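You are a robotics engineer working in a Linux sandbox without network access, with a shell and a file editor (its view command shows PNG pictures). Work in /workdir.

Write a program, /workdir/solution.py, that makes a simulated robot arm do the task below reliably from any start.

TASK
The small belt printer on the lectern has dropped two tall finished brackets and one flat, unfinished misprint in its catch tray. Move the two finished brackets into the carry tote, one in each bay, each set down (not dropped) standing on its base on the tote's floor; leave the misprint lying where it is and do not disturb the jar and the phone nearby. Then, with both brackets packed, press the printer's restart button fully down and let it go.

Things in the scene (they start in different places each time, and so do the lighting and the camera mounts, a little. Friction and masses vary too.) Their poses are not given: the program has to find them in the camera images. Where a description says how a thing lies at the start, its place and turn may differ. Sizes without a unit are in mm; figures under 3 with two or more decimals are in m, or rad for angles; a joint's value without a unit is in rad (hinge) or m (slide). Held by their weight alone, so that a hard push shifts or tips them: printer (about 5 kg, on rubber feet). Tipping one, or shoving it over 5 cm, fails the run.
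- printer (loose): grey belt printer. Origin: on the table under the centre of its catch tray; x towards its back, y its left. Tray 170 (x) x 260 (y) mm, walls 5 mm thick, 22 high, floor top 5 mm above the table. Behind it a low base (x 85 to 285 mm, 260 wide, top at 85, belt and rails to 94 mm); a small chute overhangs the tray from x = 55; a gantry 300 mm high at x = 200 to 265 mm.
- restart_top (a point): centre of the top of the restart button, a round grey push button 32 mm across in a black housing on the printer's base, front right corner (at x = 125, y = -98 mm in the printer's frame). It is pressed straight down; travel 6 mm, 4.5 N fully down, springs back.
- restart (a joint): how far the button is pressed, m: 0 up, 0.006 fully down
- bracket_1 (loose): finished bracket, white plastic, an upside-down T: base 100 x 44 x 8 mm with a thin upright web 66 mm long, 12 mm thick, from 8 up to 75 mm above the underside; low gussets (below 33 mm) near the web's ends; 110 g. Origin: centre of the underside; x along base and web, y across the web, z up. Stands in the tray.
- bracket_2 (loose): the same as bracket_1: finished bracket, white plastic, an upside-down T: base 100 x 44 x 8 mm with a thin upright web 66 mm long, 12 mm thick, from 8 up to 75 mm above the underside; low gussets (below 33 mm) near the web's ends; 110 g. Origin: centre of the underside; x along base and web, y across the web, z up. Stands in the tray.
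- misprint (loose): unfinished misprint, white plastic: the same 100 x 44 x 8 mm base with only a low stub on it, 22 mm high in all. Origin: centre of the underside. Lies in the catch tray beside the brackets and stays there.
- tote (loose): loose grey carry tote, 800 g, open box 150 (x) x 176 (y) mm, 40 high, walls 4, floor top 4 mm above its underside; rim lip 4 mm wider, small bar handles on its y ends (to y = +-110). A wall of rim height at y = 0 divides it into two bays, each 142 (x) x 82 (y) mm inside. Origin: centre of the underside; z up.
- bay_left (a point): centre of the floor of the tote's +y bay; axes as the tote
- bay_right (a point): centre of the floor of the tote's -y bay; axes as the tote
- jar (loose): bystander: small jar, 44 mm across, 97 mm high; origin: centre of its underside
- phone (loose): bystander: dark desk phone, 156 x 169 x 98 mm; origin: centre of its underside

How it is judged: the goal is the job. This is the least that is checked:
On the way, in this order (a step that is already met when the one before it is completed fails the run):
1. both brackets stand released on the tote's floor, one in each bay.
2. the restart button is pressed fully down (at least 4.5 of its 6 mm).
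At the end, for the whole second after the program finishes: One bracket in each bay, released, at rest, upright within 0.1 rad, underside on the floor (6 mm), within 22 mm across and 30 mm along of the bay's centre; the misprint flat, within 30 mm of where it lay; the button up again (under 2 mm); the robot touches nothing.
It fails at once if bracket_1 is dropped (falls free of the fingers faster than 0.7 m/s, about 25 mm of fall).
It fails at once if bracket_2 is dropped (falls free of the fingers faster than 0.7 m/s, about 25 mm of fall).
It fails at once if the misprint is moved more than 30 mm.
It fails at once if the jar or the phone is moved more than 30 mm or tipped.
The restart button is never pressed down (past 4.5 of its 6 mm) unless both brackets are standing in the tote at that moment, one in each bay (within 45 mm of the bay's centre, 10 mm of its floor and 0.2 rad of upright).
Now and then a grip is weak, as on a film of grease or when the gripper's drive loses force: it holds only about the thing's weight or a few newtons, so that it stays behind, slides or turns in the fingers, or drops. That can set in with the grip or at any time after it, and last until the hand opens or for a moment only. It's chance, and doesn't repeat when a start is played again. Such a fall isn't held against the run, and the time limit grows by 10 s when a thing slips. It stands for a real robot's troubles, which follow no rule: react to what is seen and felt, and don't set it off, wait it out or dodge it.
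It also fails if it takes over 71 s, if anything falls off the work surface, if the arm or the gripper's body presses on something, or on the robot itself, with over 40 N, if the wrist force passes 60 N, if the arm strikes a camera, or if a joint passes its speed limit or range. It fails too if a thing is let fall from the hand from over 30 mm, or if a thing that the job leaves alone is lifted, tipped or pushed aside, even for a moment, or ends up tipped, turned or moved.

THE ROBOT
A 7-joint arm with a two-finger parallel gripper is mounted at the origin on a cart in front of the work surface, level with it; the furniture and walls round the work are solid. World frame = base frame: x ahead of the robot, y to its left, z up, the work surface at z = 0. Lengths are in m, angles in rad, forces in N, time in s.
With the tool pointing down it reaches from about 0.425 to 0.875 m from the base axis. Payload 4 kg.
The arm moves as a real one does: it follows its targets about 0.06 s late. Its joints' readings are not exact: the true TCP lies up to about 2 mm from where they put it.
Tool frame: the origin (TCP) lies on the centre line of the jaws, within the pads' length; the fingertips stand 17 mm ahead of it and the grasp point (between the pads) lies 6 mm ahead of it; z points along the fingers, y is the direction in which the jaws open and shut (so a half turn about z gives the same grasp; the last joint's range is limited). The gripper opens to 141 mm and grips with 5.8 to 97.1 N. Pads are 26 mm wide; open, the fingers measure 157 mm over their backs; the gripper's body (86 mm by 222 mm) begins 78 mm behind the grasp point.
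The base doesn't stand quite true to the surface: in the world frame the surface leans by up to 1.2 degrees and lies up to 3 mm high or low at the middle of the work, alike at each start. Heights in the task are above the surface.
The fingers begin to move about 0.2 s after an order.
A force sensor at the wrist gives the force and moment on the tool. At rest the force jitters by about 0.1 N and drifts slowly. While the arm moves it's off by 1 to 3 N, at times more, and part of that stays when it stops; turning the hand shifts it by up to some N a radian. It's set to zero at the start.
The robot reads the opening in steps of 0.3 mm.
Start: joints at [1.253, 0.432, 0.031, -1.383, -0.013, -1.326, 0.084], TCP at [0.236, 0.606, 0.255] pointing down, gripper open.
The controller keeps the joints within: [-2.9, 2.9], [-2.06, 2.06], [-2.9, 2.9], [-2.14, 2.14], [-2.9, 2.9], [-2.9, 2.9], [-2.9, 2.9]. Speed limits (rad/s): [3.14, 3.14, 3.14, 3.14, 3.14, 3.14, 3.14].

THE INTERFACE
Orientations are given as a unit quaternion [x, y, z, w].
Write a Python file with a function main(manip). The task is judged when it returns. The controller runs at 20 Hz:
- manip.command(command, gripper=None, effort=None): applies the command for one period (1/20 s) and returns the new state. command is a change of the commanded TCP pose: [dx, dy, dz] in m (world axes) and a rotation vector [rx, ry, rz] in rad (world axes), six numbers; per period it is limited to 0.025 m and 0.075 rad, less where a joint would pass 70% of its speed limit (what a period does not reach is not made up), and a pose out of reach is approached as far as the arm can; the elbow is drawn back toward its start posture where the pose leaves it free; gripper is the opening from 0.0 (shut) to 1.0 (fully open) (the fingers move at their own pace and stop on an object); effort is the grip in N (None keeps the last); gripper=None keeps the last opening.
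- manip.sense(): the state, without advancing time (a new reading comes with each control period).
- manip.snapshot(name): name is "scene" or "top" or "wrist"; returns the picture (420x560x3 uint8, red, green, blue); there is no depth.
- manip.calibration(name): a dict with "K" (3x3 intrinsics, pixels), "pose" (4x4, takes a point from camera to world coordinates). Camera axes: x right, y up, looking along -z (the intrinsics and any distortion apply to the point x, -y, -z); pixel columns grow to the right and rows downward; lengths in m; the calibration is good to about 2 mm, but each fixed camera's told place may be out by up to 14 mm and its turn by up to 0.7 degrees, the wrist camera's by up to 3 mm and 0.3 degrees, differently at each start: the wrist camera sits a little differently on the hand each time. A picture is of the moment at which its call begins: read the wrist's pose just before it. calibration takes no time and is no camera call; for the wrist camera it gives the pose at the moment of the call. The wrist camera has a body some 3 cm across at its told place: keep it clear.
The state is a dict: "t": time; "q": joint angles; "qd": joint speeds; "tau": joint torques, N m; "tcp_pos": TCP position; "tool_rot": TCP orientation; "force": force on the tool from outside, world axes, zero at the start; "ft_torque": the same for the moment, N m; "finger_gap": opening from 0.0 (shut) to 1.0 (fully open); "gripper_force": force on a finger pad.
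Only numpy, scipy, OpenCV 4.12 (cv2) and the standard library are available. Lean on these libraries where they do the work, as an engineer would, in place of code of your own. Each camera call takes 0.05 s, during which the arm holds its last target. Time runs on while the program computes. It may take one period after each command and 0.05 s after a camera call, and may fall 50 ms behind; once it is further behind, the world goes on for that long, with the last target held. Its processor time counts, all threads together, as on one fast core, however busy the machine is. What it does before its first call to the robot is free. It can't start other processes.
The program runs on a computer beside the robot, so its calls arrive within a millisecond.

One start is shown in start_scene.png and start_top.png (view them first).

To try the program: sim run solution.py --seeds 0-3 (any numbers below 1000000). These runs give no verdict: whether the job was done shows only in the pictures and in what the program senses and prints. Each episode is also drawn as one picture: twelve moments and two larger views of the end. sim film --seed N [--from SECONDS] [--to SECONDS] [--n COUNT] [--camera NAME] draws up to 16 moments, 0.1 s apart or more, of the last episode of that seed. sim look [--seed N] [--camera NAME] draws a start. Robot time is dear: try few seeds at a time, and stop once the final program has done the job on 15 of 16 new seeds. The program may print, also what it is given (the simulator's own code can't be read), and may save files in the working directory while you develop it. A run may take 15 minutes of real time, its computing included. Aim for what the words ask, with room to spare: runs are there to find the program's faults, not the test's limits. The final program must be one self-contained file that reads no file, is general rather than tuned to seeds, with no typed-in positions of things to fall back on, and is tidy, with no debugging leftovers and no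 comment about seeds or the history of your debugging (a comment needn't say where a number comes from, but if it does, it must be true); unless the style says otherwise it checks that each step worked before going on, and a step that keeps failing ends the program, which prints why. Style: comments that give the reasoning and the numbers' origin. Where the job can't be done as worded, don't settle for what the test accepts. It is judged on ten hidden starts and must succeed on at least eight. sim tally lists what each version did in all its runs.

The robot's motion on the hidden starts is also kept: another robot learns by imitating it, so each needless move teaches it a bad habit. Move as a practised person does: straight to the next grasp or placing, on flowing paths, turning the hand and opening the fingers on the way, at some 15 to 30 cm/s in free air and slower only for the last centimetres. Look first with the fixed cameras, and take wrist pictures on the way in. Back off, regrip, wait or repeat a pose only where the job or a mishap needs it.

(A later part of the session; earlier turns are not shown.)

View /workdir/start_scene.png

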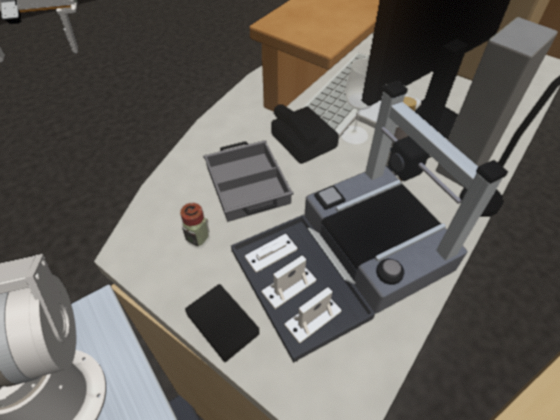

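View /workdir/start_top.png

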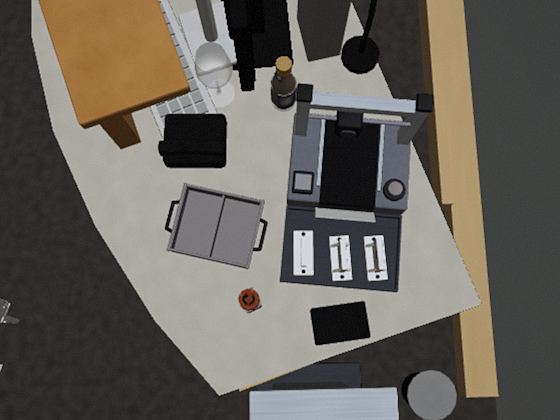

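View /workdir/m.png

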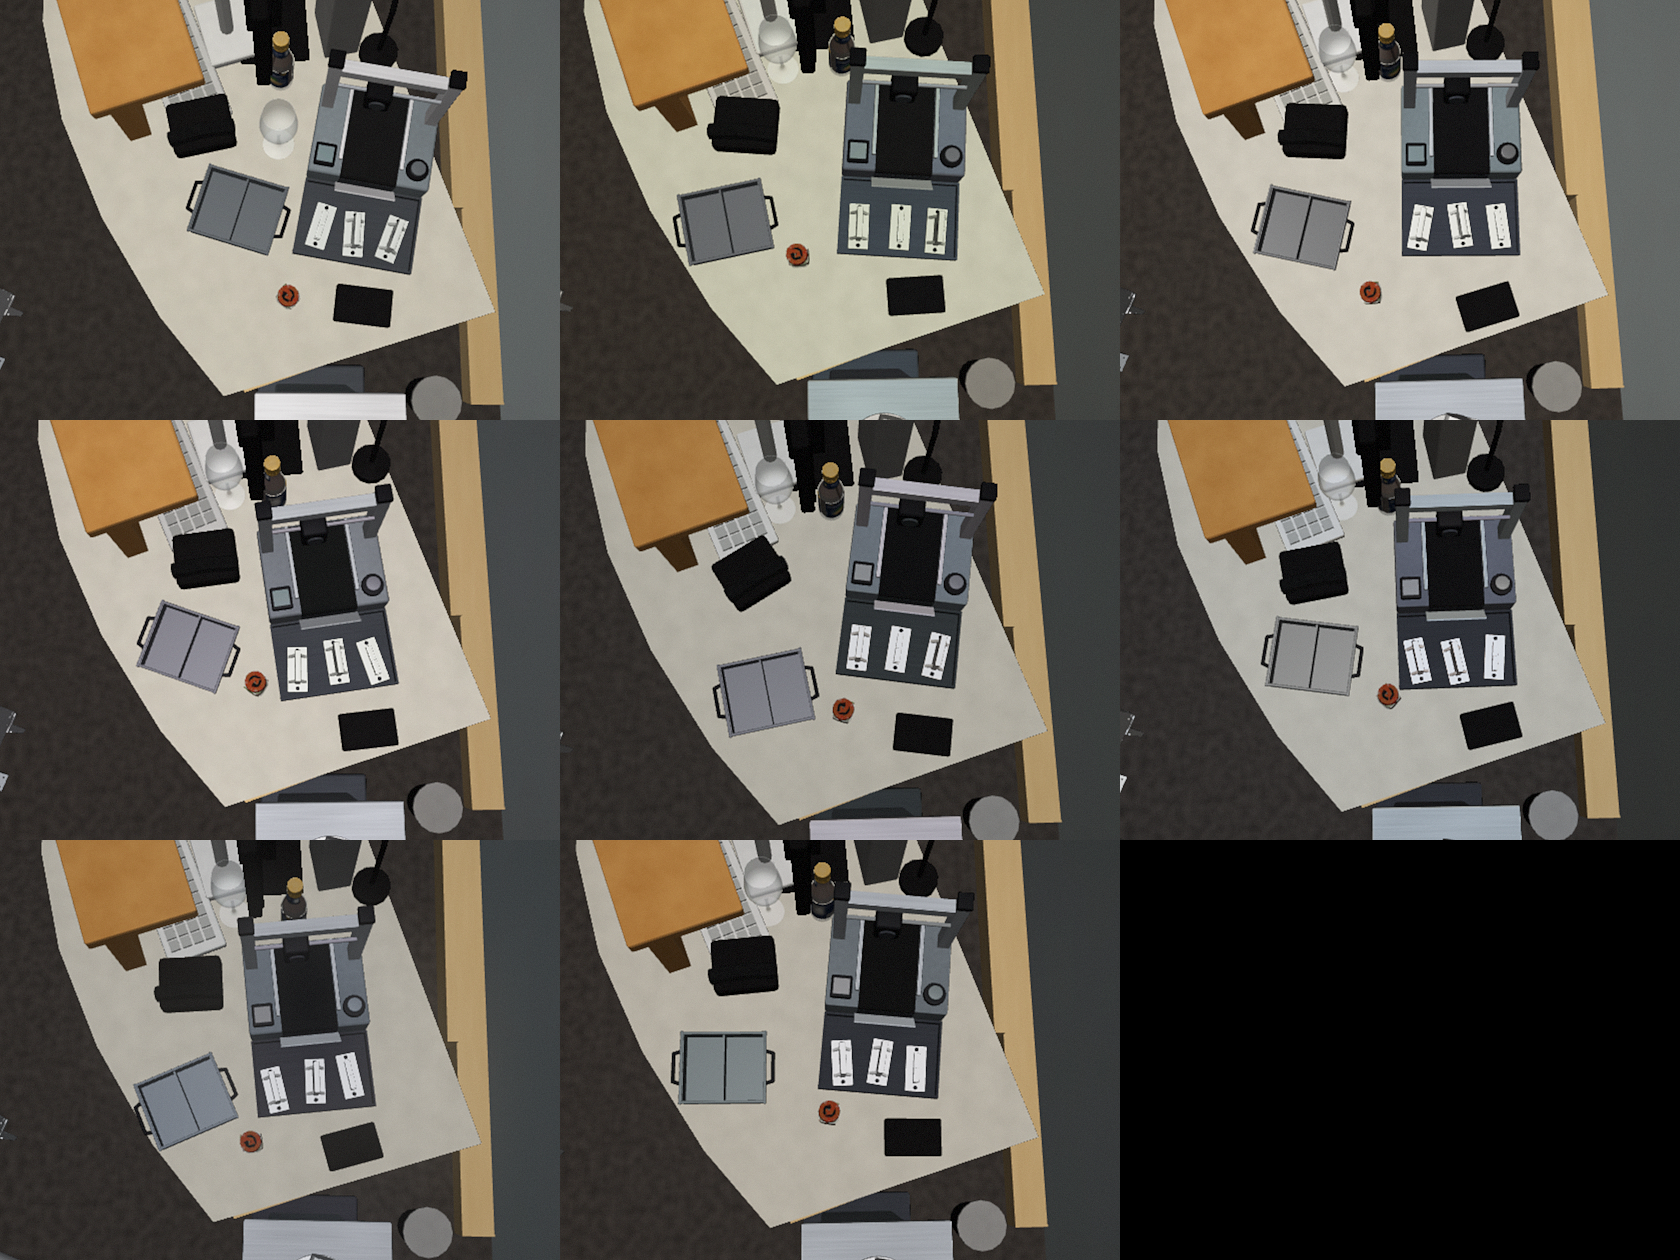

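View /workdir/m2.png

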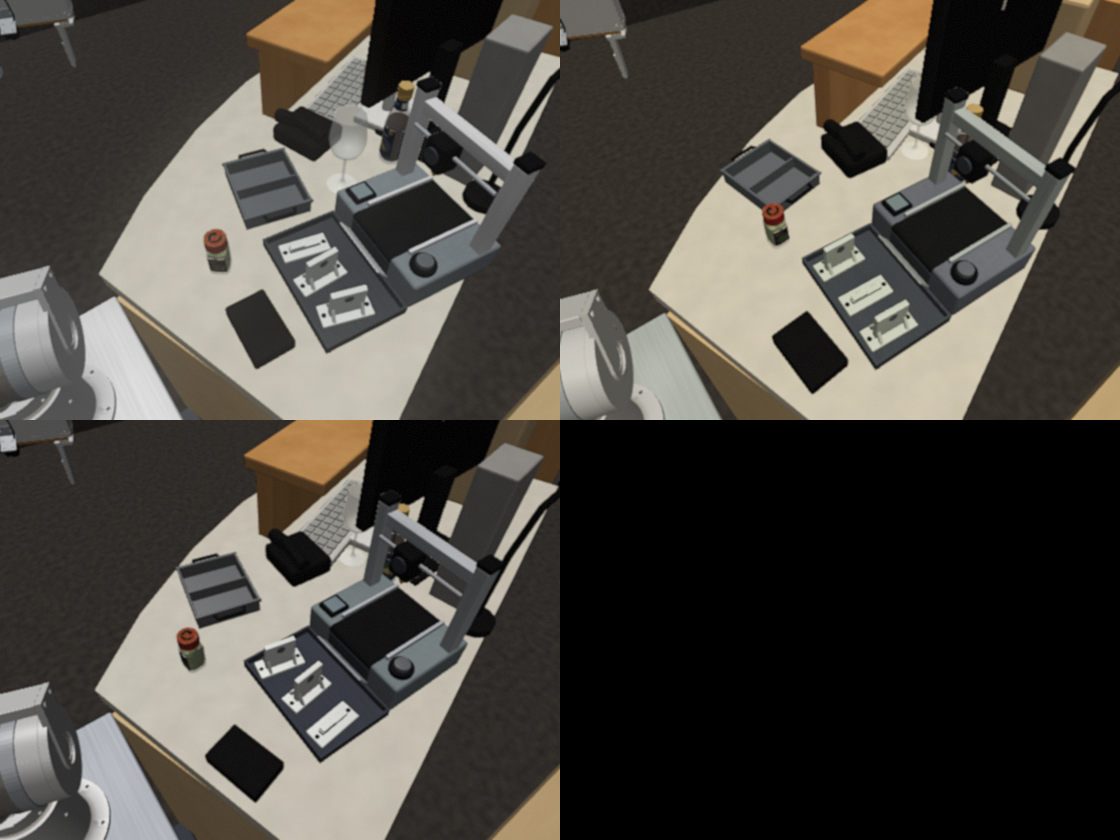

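```bash
cd /workdir; rm data/*; cat > dev/cap.py <<'E'
import numpy as np, pickle, time, os
def main(manip):
    d={}
    d['s']=manip.sense()
    for n in ('scene','top','wrist'):
        d[n]=manip.snapshot(n); d[n+'_c']=manip.calibration(n)
    pickle.dump(d,open('/workdir/data/last.pkl','wb'))
E
for s in 0 1 2 3 4 5 6 7 8 9 10 11; do sim run dev/cap.py --seeds $s >/dev/null; mv data/last.pkl data/cap$s.pkl; done; ls data pics
cat > dev/z.py <<'E'
import pickle,cv2,numpy as np
d=pickle.load(open('data/cap0.pkl','rb'))
a=cv2.resize(d['top'][100:330,170:470,::-1],None,fx=5,fy=5,interpolation=cv2.INTER_CUBIC)
cv2.imwrite('m.png',a)
a=cv2.resize(d['scene'][130:370,190:500,::-1],None,fx=5,fy=5,interpolation=cv2.INTER_CUBIC)
cv2.imwrite('m2.png',a)
E
python3 dev/z.py
```

View /workdir/m.png

View /workdir/m2.png

```text
data:
cap0.pkl
cap1.pkl
cap10.pkl
cap11.pkl
cap2.pkl
cap3.pkl
cap4.pkl
cap5.pkl
cap6.pkl
cap7.pkl
cap8.pkl
cap9.pkl

pics:
look_1.png
look_10.png
look_11.png
look_12.png
look_2.png
look_3.png
look_4.png
look_5.png
look_6.png
look_7.png
look_8.png
look_9.png
```

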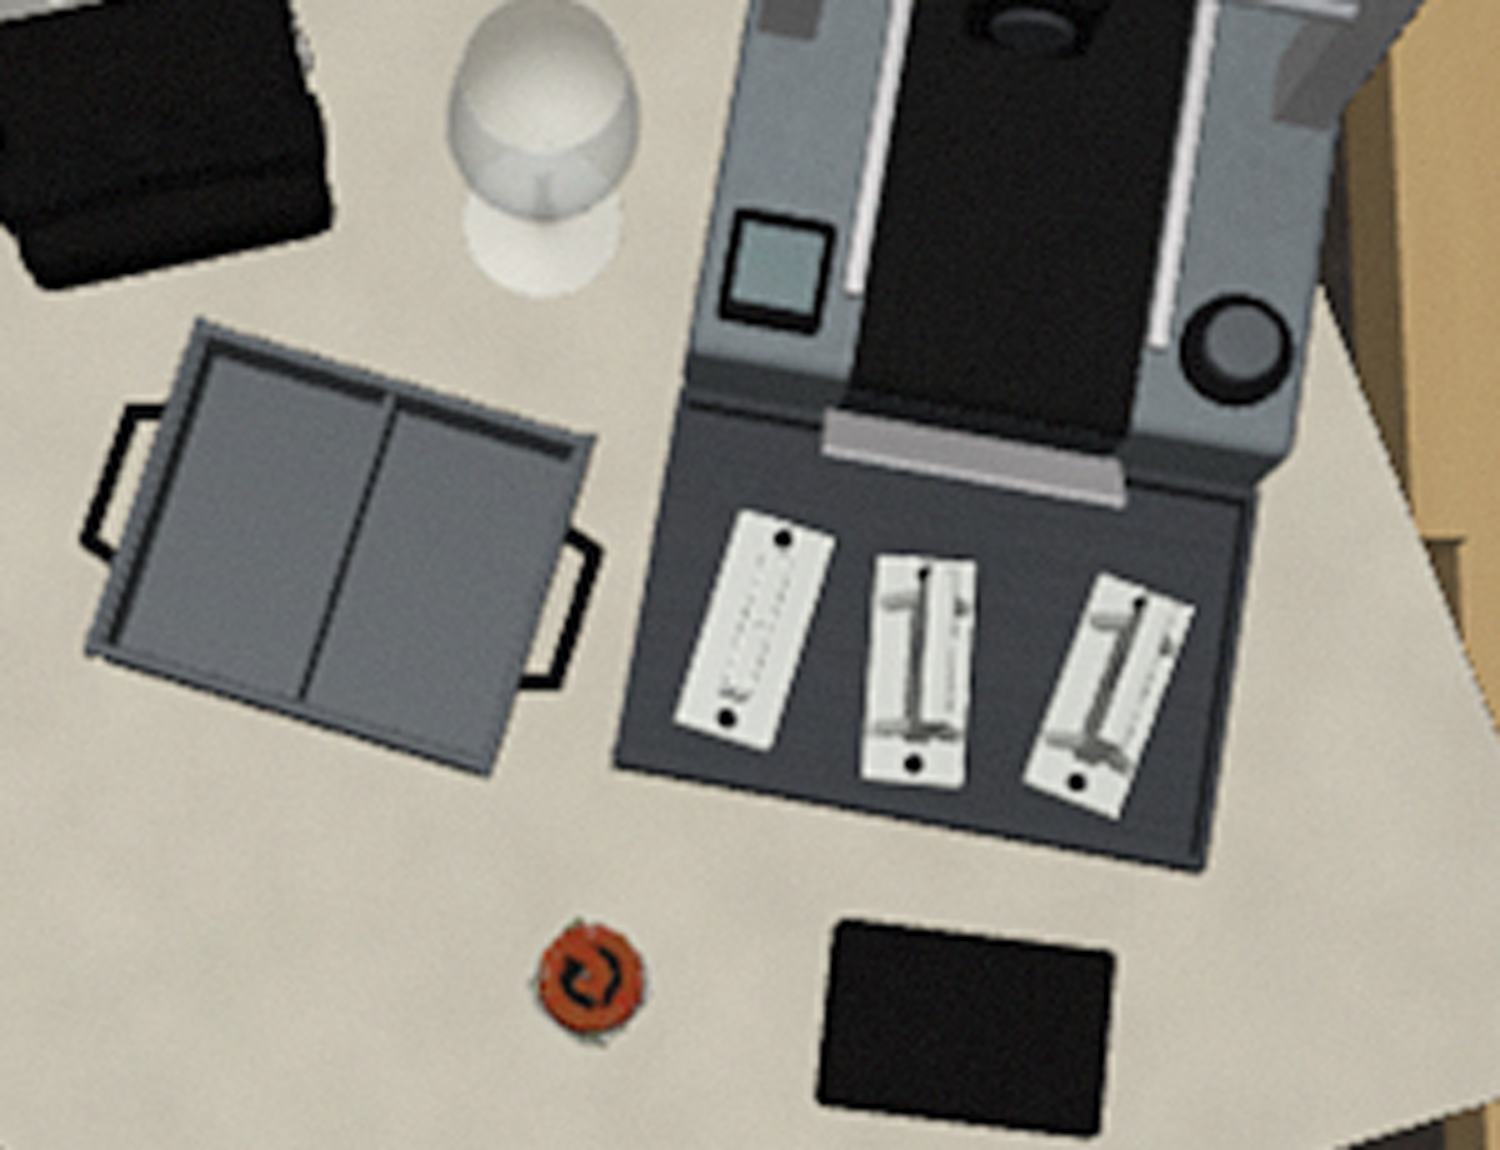

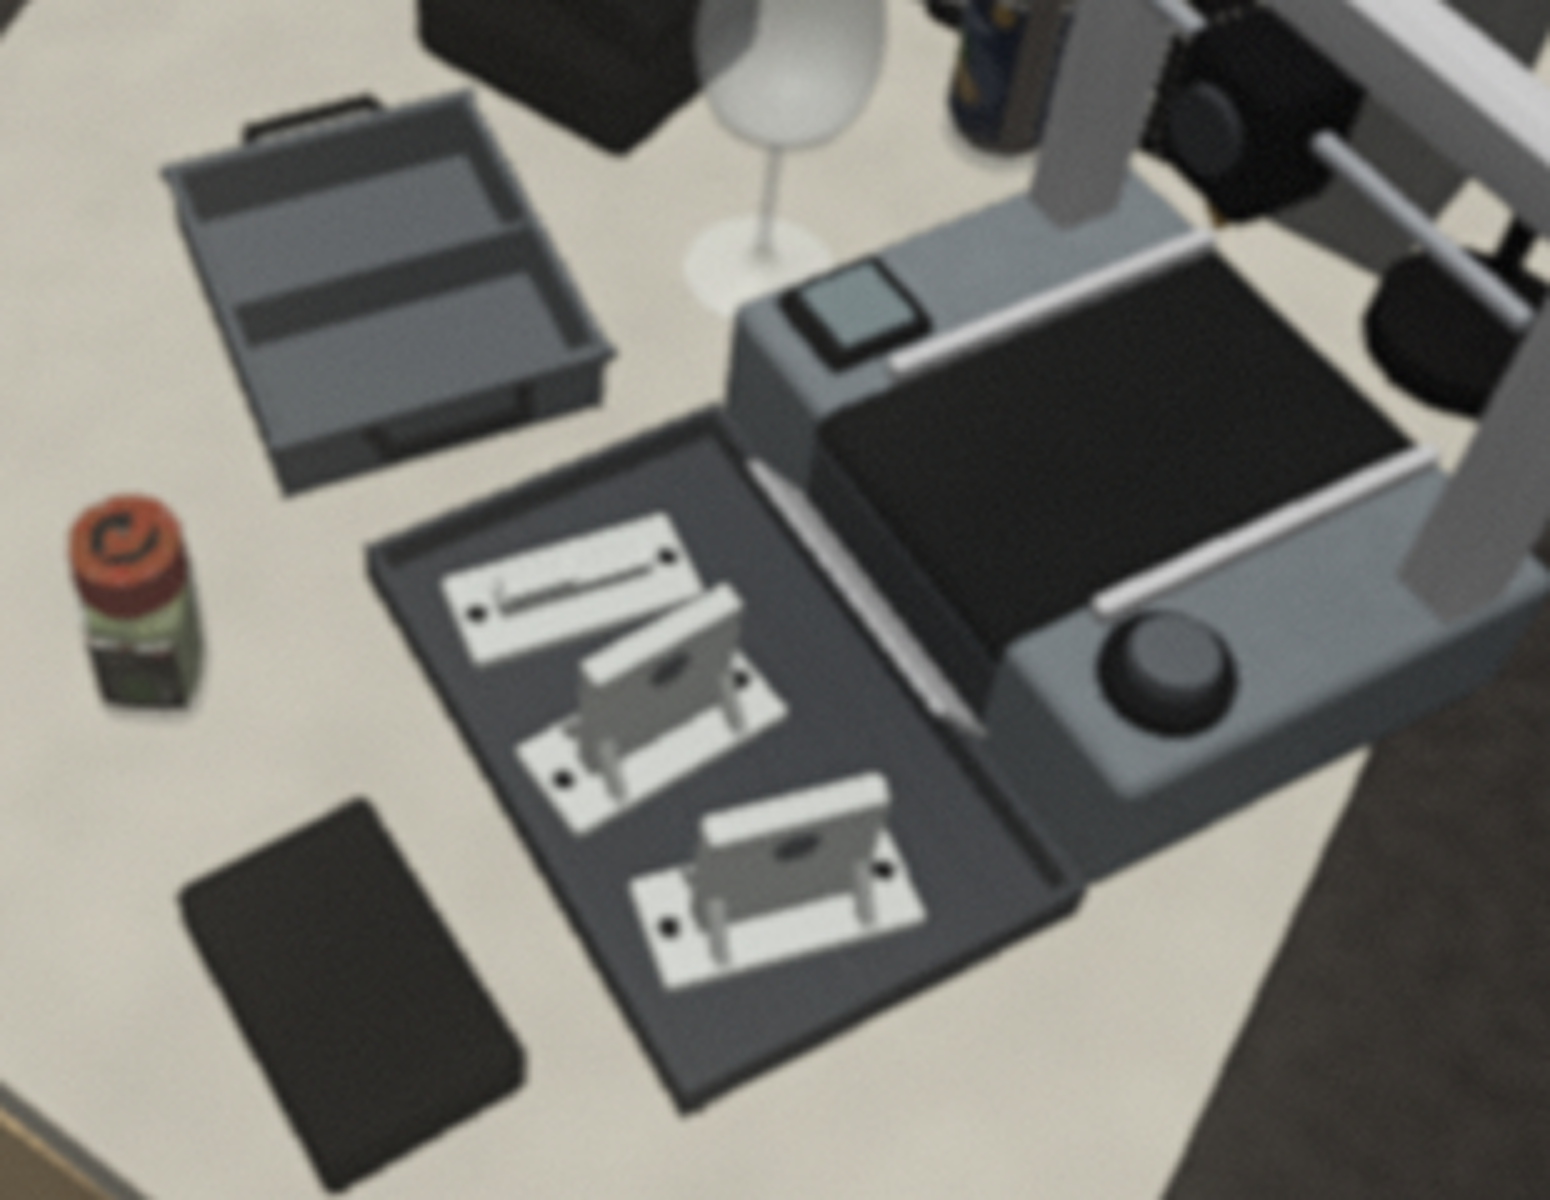

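```bash
cd /workdir; rm pics/*; F=""; for s in $(seq 20 43); do f=$(sim look --seed $s --camera top | cut -d' ' -f2); F="$F $f"; done; python3 - $F <<'E'
import sys,cv2,numpy as np
ims=[cv2.imread(f)[20:350,110:450] for f in sys.argv[1:]]
cv2.imwrite('m.png',np.vstack([np.hstack(ims[i:i+6]) for i in range(0,24,6)]))
E
cat > dev/fly.py <<'E'
import numpy as np, pickle
from scipy.spatial.transform import Rotation as Ro
def main(m):
    L=[]
    def snap(n):
        s=m.sense(); c=m.calibration(n); L.append((n,s,c,m.snapshot(n)))
    snap('top');snap('scene');snap('wrist')
    s=m.sense(); p=np.array(s['tcp_pos']); R=Ro.from_quat(s['tool_rot'])
    R1=Ro.from_quat([1,0,0,0]); log=[]
    def go(q,Rq,n,g=None,sn=()):
        nonlocal p,R
        d=np.array(q)-p; w=(Rq*R.inv()).as_rotvec(); u=np.linspace(0,1,n+1); u=u*u*(3-2*u)
        for i,k in enumerate(np.diff(u)):
            s=m.command(np.r_[d*k,w*k],gripper=g); log.append((p+d*u[i+1],s))
            if i in sn: snap('wrist')
        p=np.array(q);R=Rq
    go([0.5,0.15,0.26],R1,55,0.4,(35,42,48))
    go(p,R,6);snap('wrist')
    go([0.5,-0.05,0.19],R1,25,None,(12,))
    go(p,R,6);snap('wrist');snap('scene');snap('top')
    go([0.5,-0.05,0.13],R1,12,0.0);go(p,R,14);snap('wrist');snap('scene')
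    go([0.56,-0.14,0.2],Ro.from_rotvec([0,-0.26,0])*R1,25);go(p,R,6);snap('wrist');snap('scene')
    pickle.dump((L,log),open('/workdir/data/last.pkl','wb'))
E
sim run dev/fly.py --seeds 0; mv data/last.pkl data/fly0.pkl
python3 - <<'E'
import pickle,cv2,numpy as np
L,log=pickle.load(open('data/fly0.pkl','rb'))
ims=[l[3][...,::-1] for l in L[3:]]
cv2.imwrite('m2.png',np.vstack([np.hstack(ims[i:i+3]) for i in range(0,12,3)]))
np.set_printoptions(precision=4,suppress=True,linewidth=200)
for p,s in log[::3]: print(round(s['t'],2),s['tcp_pos']-p,s['force'].round(2),round(s['finger_gap'],3),round(s['gripper_force'],1))
print(s['q'])
E
```

View /workdir/m.png

View /workdir/m2.png

```text
seed 0: ran (9.5 s)
  peaks (forces smoothed over 0.04 s; joint_speed as a share of its limit): {'wrist_N': 6.22, 'joint_speed': 0.18}
seed 0 drawn, picture: /workdir/pics/film_15_0.png
1 run
0.2 [-0.0003  0.0004  0.    ] [-0.44  0.12 -0.42] 1.0 0.0
0.35 [-0.0027  0.0049  0.002 ] [-0.16  1.72  0.93] 1.0 0.0
0.5 [-0.0073  0.0076  0.0014] [-1.53  1.26  0.32] 0.89 0.0
0.65 [-0.0057  0.0074  0.0008] [-0.48  1.49  0.11] 0.74 0.0
0.8 [-0.0057  0.0082  0.0005] [-0.81  0.69 -0.43] 0.589 0.0
0.95 [-0.006   0.0091  0.0004] [-0.62 -0.64 -0.67] 0.438 0.0
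1.1 [-0.0065  0.01    0.0003] [ 0.11  0.19 -0.33] 0.401 0.0
1.25 [-0.007   0.0107  0.0003] [-0.24  0.28 -0.07] 0.401 0.0
1.4 [-0.0072  0.0112  0.0003] [ 0.33  1.43 -0.61] 0.401 0.0
1.55 [-0.0071  0.0111  0.0002] [0.22 0.62 0.28] 0.401 0.0
1.7 [-0.0064  0.0101  0.0002] [ 0.58 -0.14 -0.22] 0.401 0.0
1.85 [-0.005   0.0078  0.0003] [ 1.68 -1.03 -0.57] 0.401 0.0
2.05 [-0.0018 -0.0016  0.0013] [ 4.04 -4.98  3.03] 0.401 0.0
2.2 [-0.0091  0.012   0.0002] [-0.75 -1.5  -1.84] 0.401 0.0
2.35 [-0.0064  0.0049  0.0004] [ 1.52 -2.14  0.12] 0.401 0.0
2.55 [-0.0076  0.0109  0.    ] [-1.84  4.5  -0.25] 0.401 0.0
2.7 [-0.0039  0.0044  0.0002] [ 0.88  0.22 -0.82] 0.401 0.0
2.9 [-0.0032  0.0044 -0.    ] [ 1.09 -0.99 -0.01] 0.401 0.0
3.05 [-0.0001 -0.0015  0.    ] [ 1.01 -1.32  0.44] 0.401 0.0
3.2 [ 0.0005 -0.0007 -0.0005] [ 0.03 -0.81  0.72] 0.401 0.0
3.35 [ 0.0005  0.0029 -0.0003] [ 0.52 -0.1   0.33] 0.401 0.0
3.55 [-0.0005  0.0055  0.0017] [ 0.93 -0.11 -0.12] 0.401 0.0
3.7 [-0.0004  0.0084  0.0032] [ 0.82 -0.85  0.61] 0.401 0.0
3.85 [-0.0005  0.0116  0.004 ] [ 1.61 -0.35  0.33] 0.401 0.0
4.0 [-0.0003  0.0118  0.0049] [-0.17 -0.06 -0.42] 0.401 0.0
4.2 [-0.0013  0.0068  0.0074] [ 0.87 -2.53  1.74] 0.401 0.0
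4.35 [0.     0.0099 0.0063] [ 0.87 -1.66 -0.73] 0.401 0.0
4.5 [-0.0004  0.0035  0.0052] [ 1.48 -0.25 -0.98] 0.401 0.0
4.65 [-0.0008 -0.0021  0.0032] [ 1.28 -1.89 -0.55] 0.401 0.0
4.8 [-0.0005 -0.0025  0.001 ] [ 0.77 -0.94 -0.13] 0.401 0.0
4.95 [-0.0003 -0.0003 -0.0004] [ 1.03 -0.54 -0.1 ] 0.401 0.0
5.25 [-0.0001 -0.0006  0.0023] [ 0.92 -1.76  0.88] 0.401 0.0
5.4 [ 0.0003 -0.0011  0.0091] [ 0.24 -0.1  -0.22] 0.377 0.0
5.55 [-0.0002 -0.0015  0.0089] [ 0.81 -0.6   1.03] 0.242 0.0
5.7 [-0.0006 -0.0016  0.0046] [ 0.72 -0.84 -0.52] 0.09 0.0
5.85 [-0.0005 -0.0014  0.0005] [ 0.8  -0.88  0.04] 0.006 0.0
6.0 [-0.0002 -0.0007 -0.0001] [ 1.31 -0.64  0.25] 0.004 0.0
6.15 [-0.0005 -0.0008 -0.0007] [ 1.04 -0.89 -0.04] 0.004 0.0
6.3 [-0.0006 -0.0009 -0.0013] [ 0.83 -0.96 -0.18] 0.004 0.0
6.45 [-0.0005 -0.001  -0.0008] [ 0.79 -0.72 -0.02] 0.004 0.0
6.7 [-0.0017  0.002  -0.0017] [ 1.46 -0.67  0.01] 0.004 0.0
6.85 [-0.004   0.006  -0.0039] [ 1.75 -1.05  0.65] 0.004 0.0
7.0 [-0.0065  0.0061 -0.0051] [ 0.74 -0.37  0.13] 0.004 0.0
7.15 [-0.0051  0.0056 -0.0046] [ 1.28 -0.04  1.08] 0.004 0.0
7.3 [-0.0045  0.0043 -0.0041] [ 0.76 -0.77 -0.1 ] 0.004 0.0
7.45 [-0.0041  0.002  -0.0034] [0.6  0.19 0.52] 0.004 0.0
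7.6 [-0.004  -0.0029 -0.0022] [ 0.71 -2.19 -0.  ] 0.004 0.0
7.75 [-0.002  -0.0025 -0.0007] [ 0.49 -1.03  0.61] 0.004 0.0
7.9 [-0.0005 -0.0019  0.0003] [ 0.7  -0.47  0.36] 0.004 0.0
8.05 [ 0.0006 -0.0004  0.0007] [ 0.92 -0.43  0.  ] 0.004 0.0
[-0.0308  0.2308 -0.1892 -1.8309  0.1301 -0.8335 -0.2862]
```

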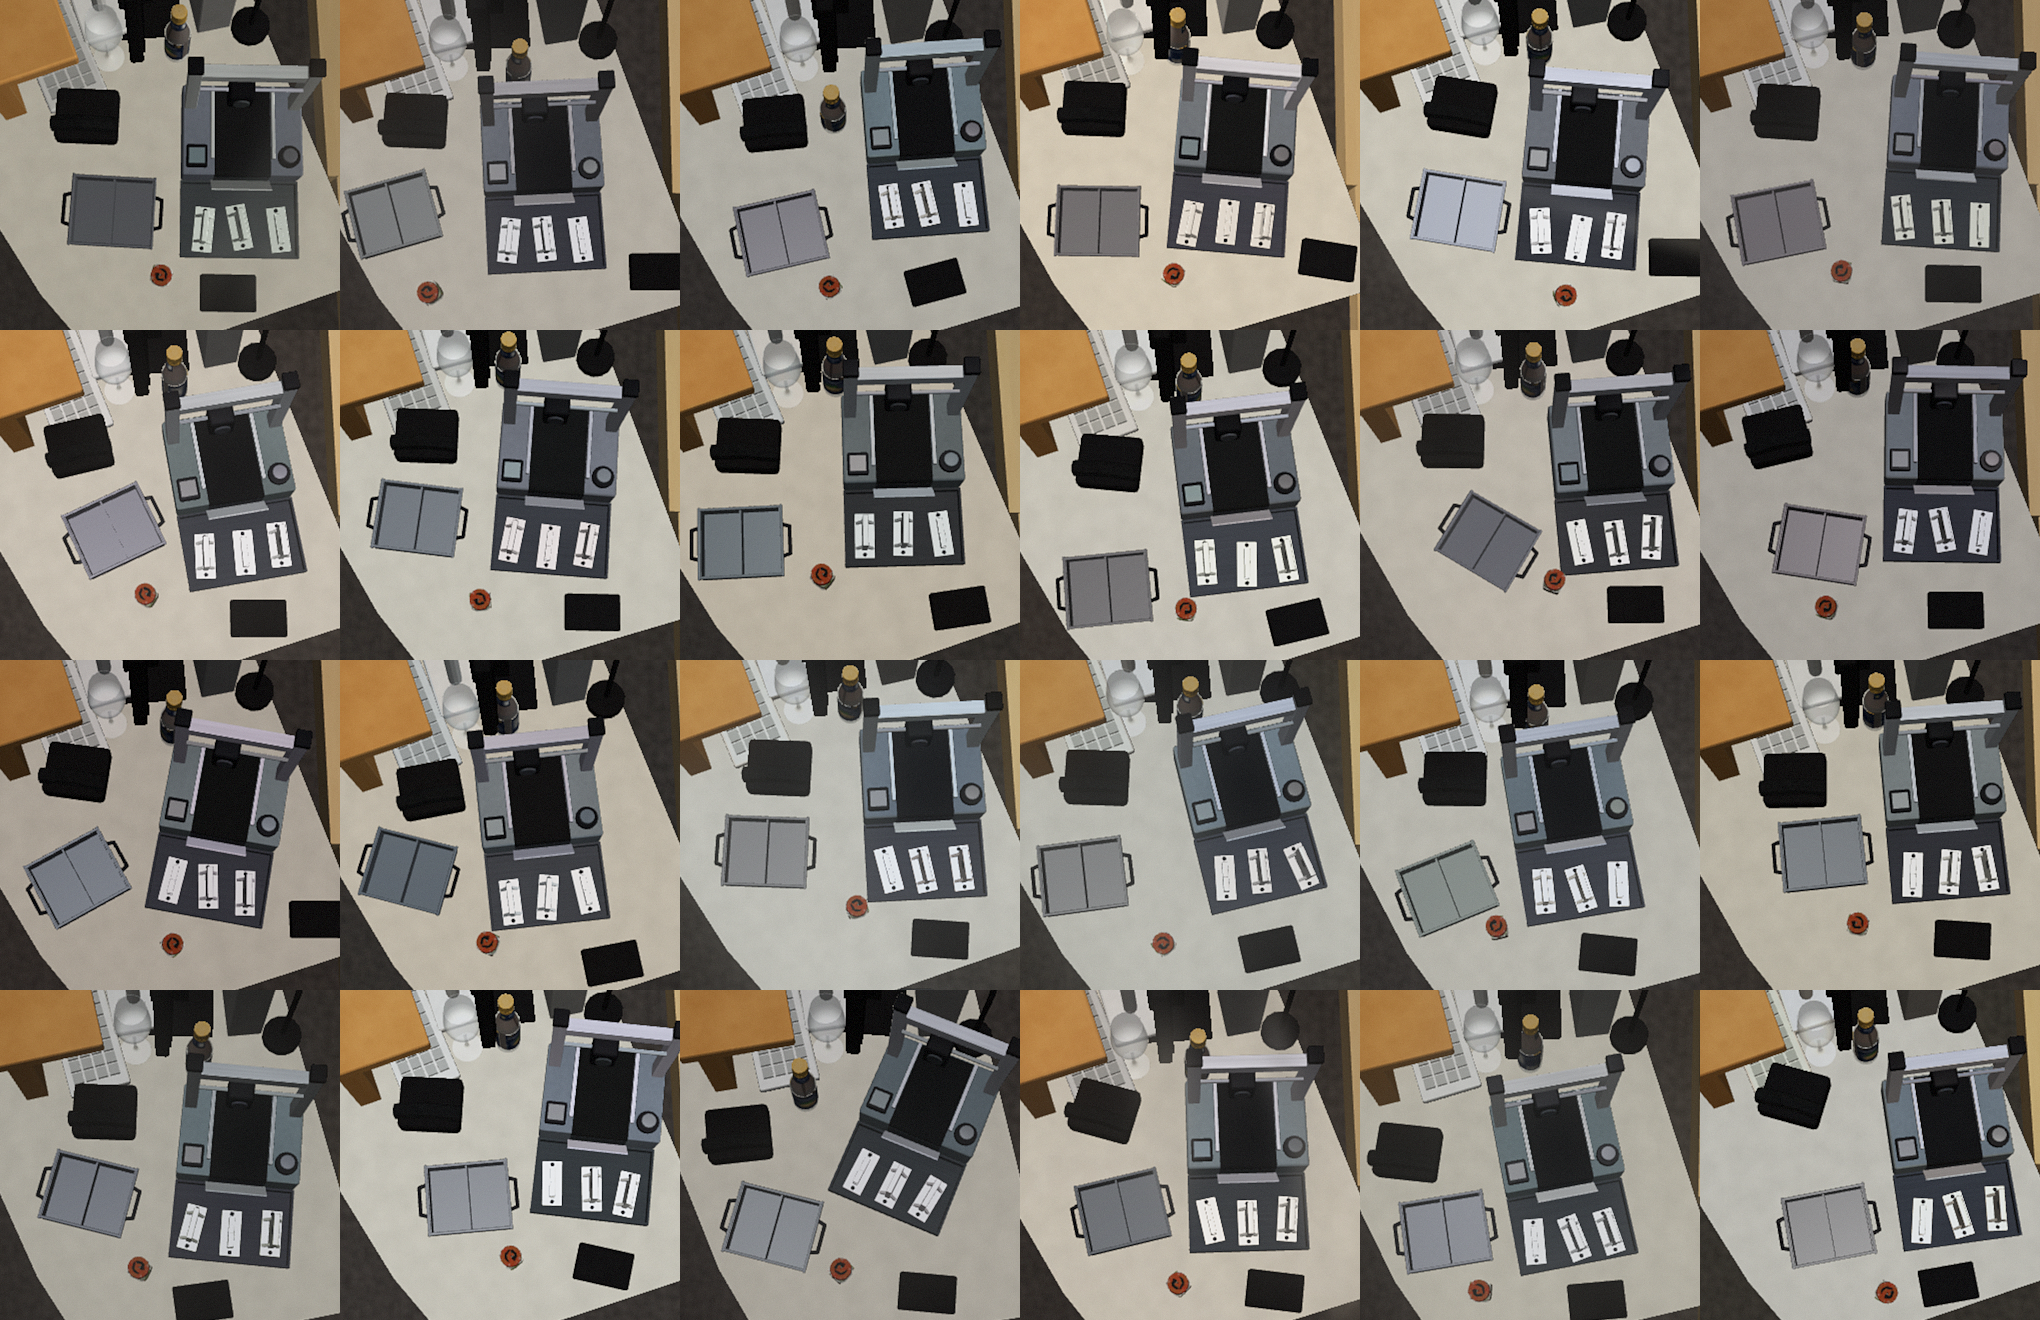

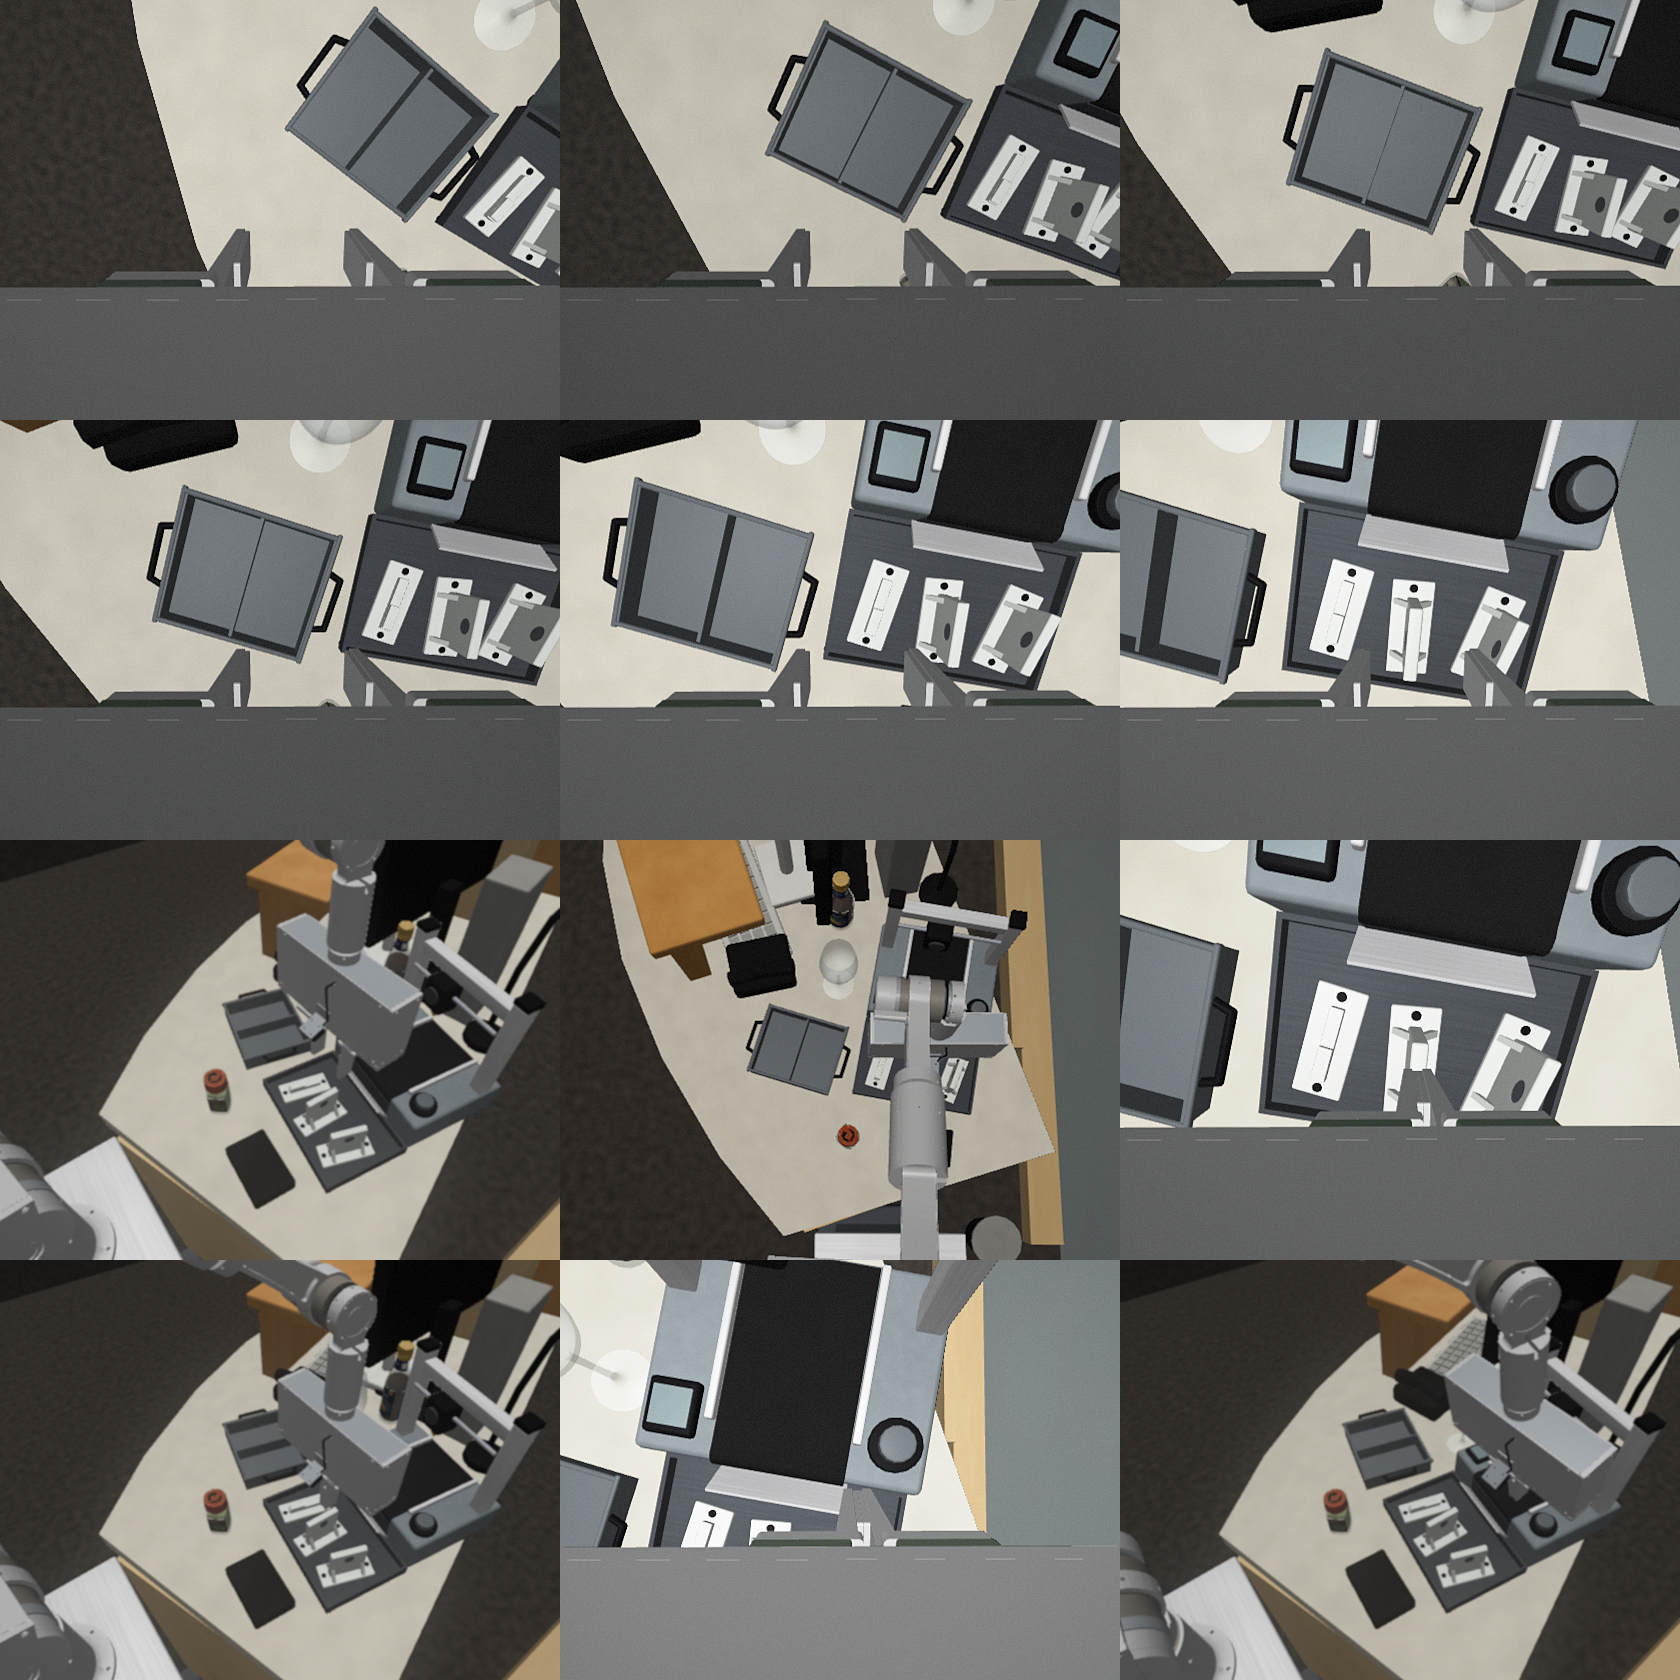

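```bash
cd /workdir; python3 - <<'E'
import pickle,cv2,numpy as np
L,log=pickle.load(open('data/fly0.pkl','rb'))
z=lambda i,a,b,c,d,f:cv2.resize(L[i][3][a:b,c:d,::-1],None,fx=f,fy=f,interpolation=cv2.INTER_CUBIC)
cv2.imwrite('m.png',np.hstack([z(9,40,280,250,450,4),z(12,40,280,250,450,4)]))
cv2.imwrite('m2.png',np.vstack([z(8,0,300,130,530,3),z(11,0,300,160,560,3)]))
from scipy.spatial.transform import Rotation as Ro
np.set_printoptions(precision=4,suppress=True,linewidth=200)
for n,s,c,im in L:
    if n=='wrist':
        T=np.eye(4);T[:3,:3]=Ro.from_quat(s['tool_rot']).as_matrix();T[:3,3]=s['tcp_pos']
        print((np.linalg.inv(T)@c['pose'])[:3].ravel(),c.keys())
E
```

View /workdir/m.png

View /workdir/m2.png

```text
[-0.0008  0.9769  0.2137  0.0665  1.      0.0007  0.0008 -0.0096  0.0006  0.2137 -0.9769 -0.1795] dict_keys(['K', 'pose'])
[-0.0008  0.9769  0.2137  0.0665  1.      0.0007  0.0008 -0.0096  0.0006  0.2137 -0.9769 -0.1795] dict_keys(['K', 'pose'])
[-0.0008  0.9769  0.2137  0.0665  1.      0.0007  0.0008 -0.0096  0.0006  0.2137 -0.9769 -0.1795] dict_keys(['K', 'pose'])
[-0.0008  0.9769  0.2137  0.0665  1.      0.0007  0.0008 -0.0096  0.0006  0.2137 -0.9769 -0.1795] dict_keys(['K', 'pose'])
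[-0.0008  0.9769  0.2137  0.0665  1.      0.0007  0.0008 -0.0096  0.0006  0.2137 -0.9769 -0.1795] dict_keys(['K', 'pose'])
[-0.0008  0.9769  0.2137  0.0665  1.      0.0007  0.0008 -0.0096  0.0006  0.2137 -0.9769 -0.1795] dict_keys(['K', 'pose'])
[-0.0008  0.9769  0.2137  0.0665  1.      0.0007  0.0008 -0.0096  0.0006  0.2137 -0.9769 -0.1795] dict_keys(['K', 'pose'])
[-0.0008  0.9769  0.2137  0.0665  1.      0.0007  0.0008 -0.0096  0.0006  0.2137 -0.9769 -0.1795] dict_keys(['K', 'pose'])
[-0.0008  0.9769  0.2137  0.0665  1.      0.0007  0.0008 -0.0096  0.0006  0.2137 -0.9769 -0.1795] dict_keys(['K', 'pose'])
```

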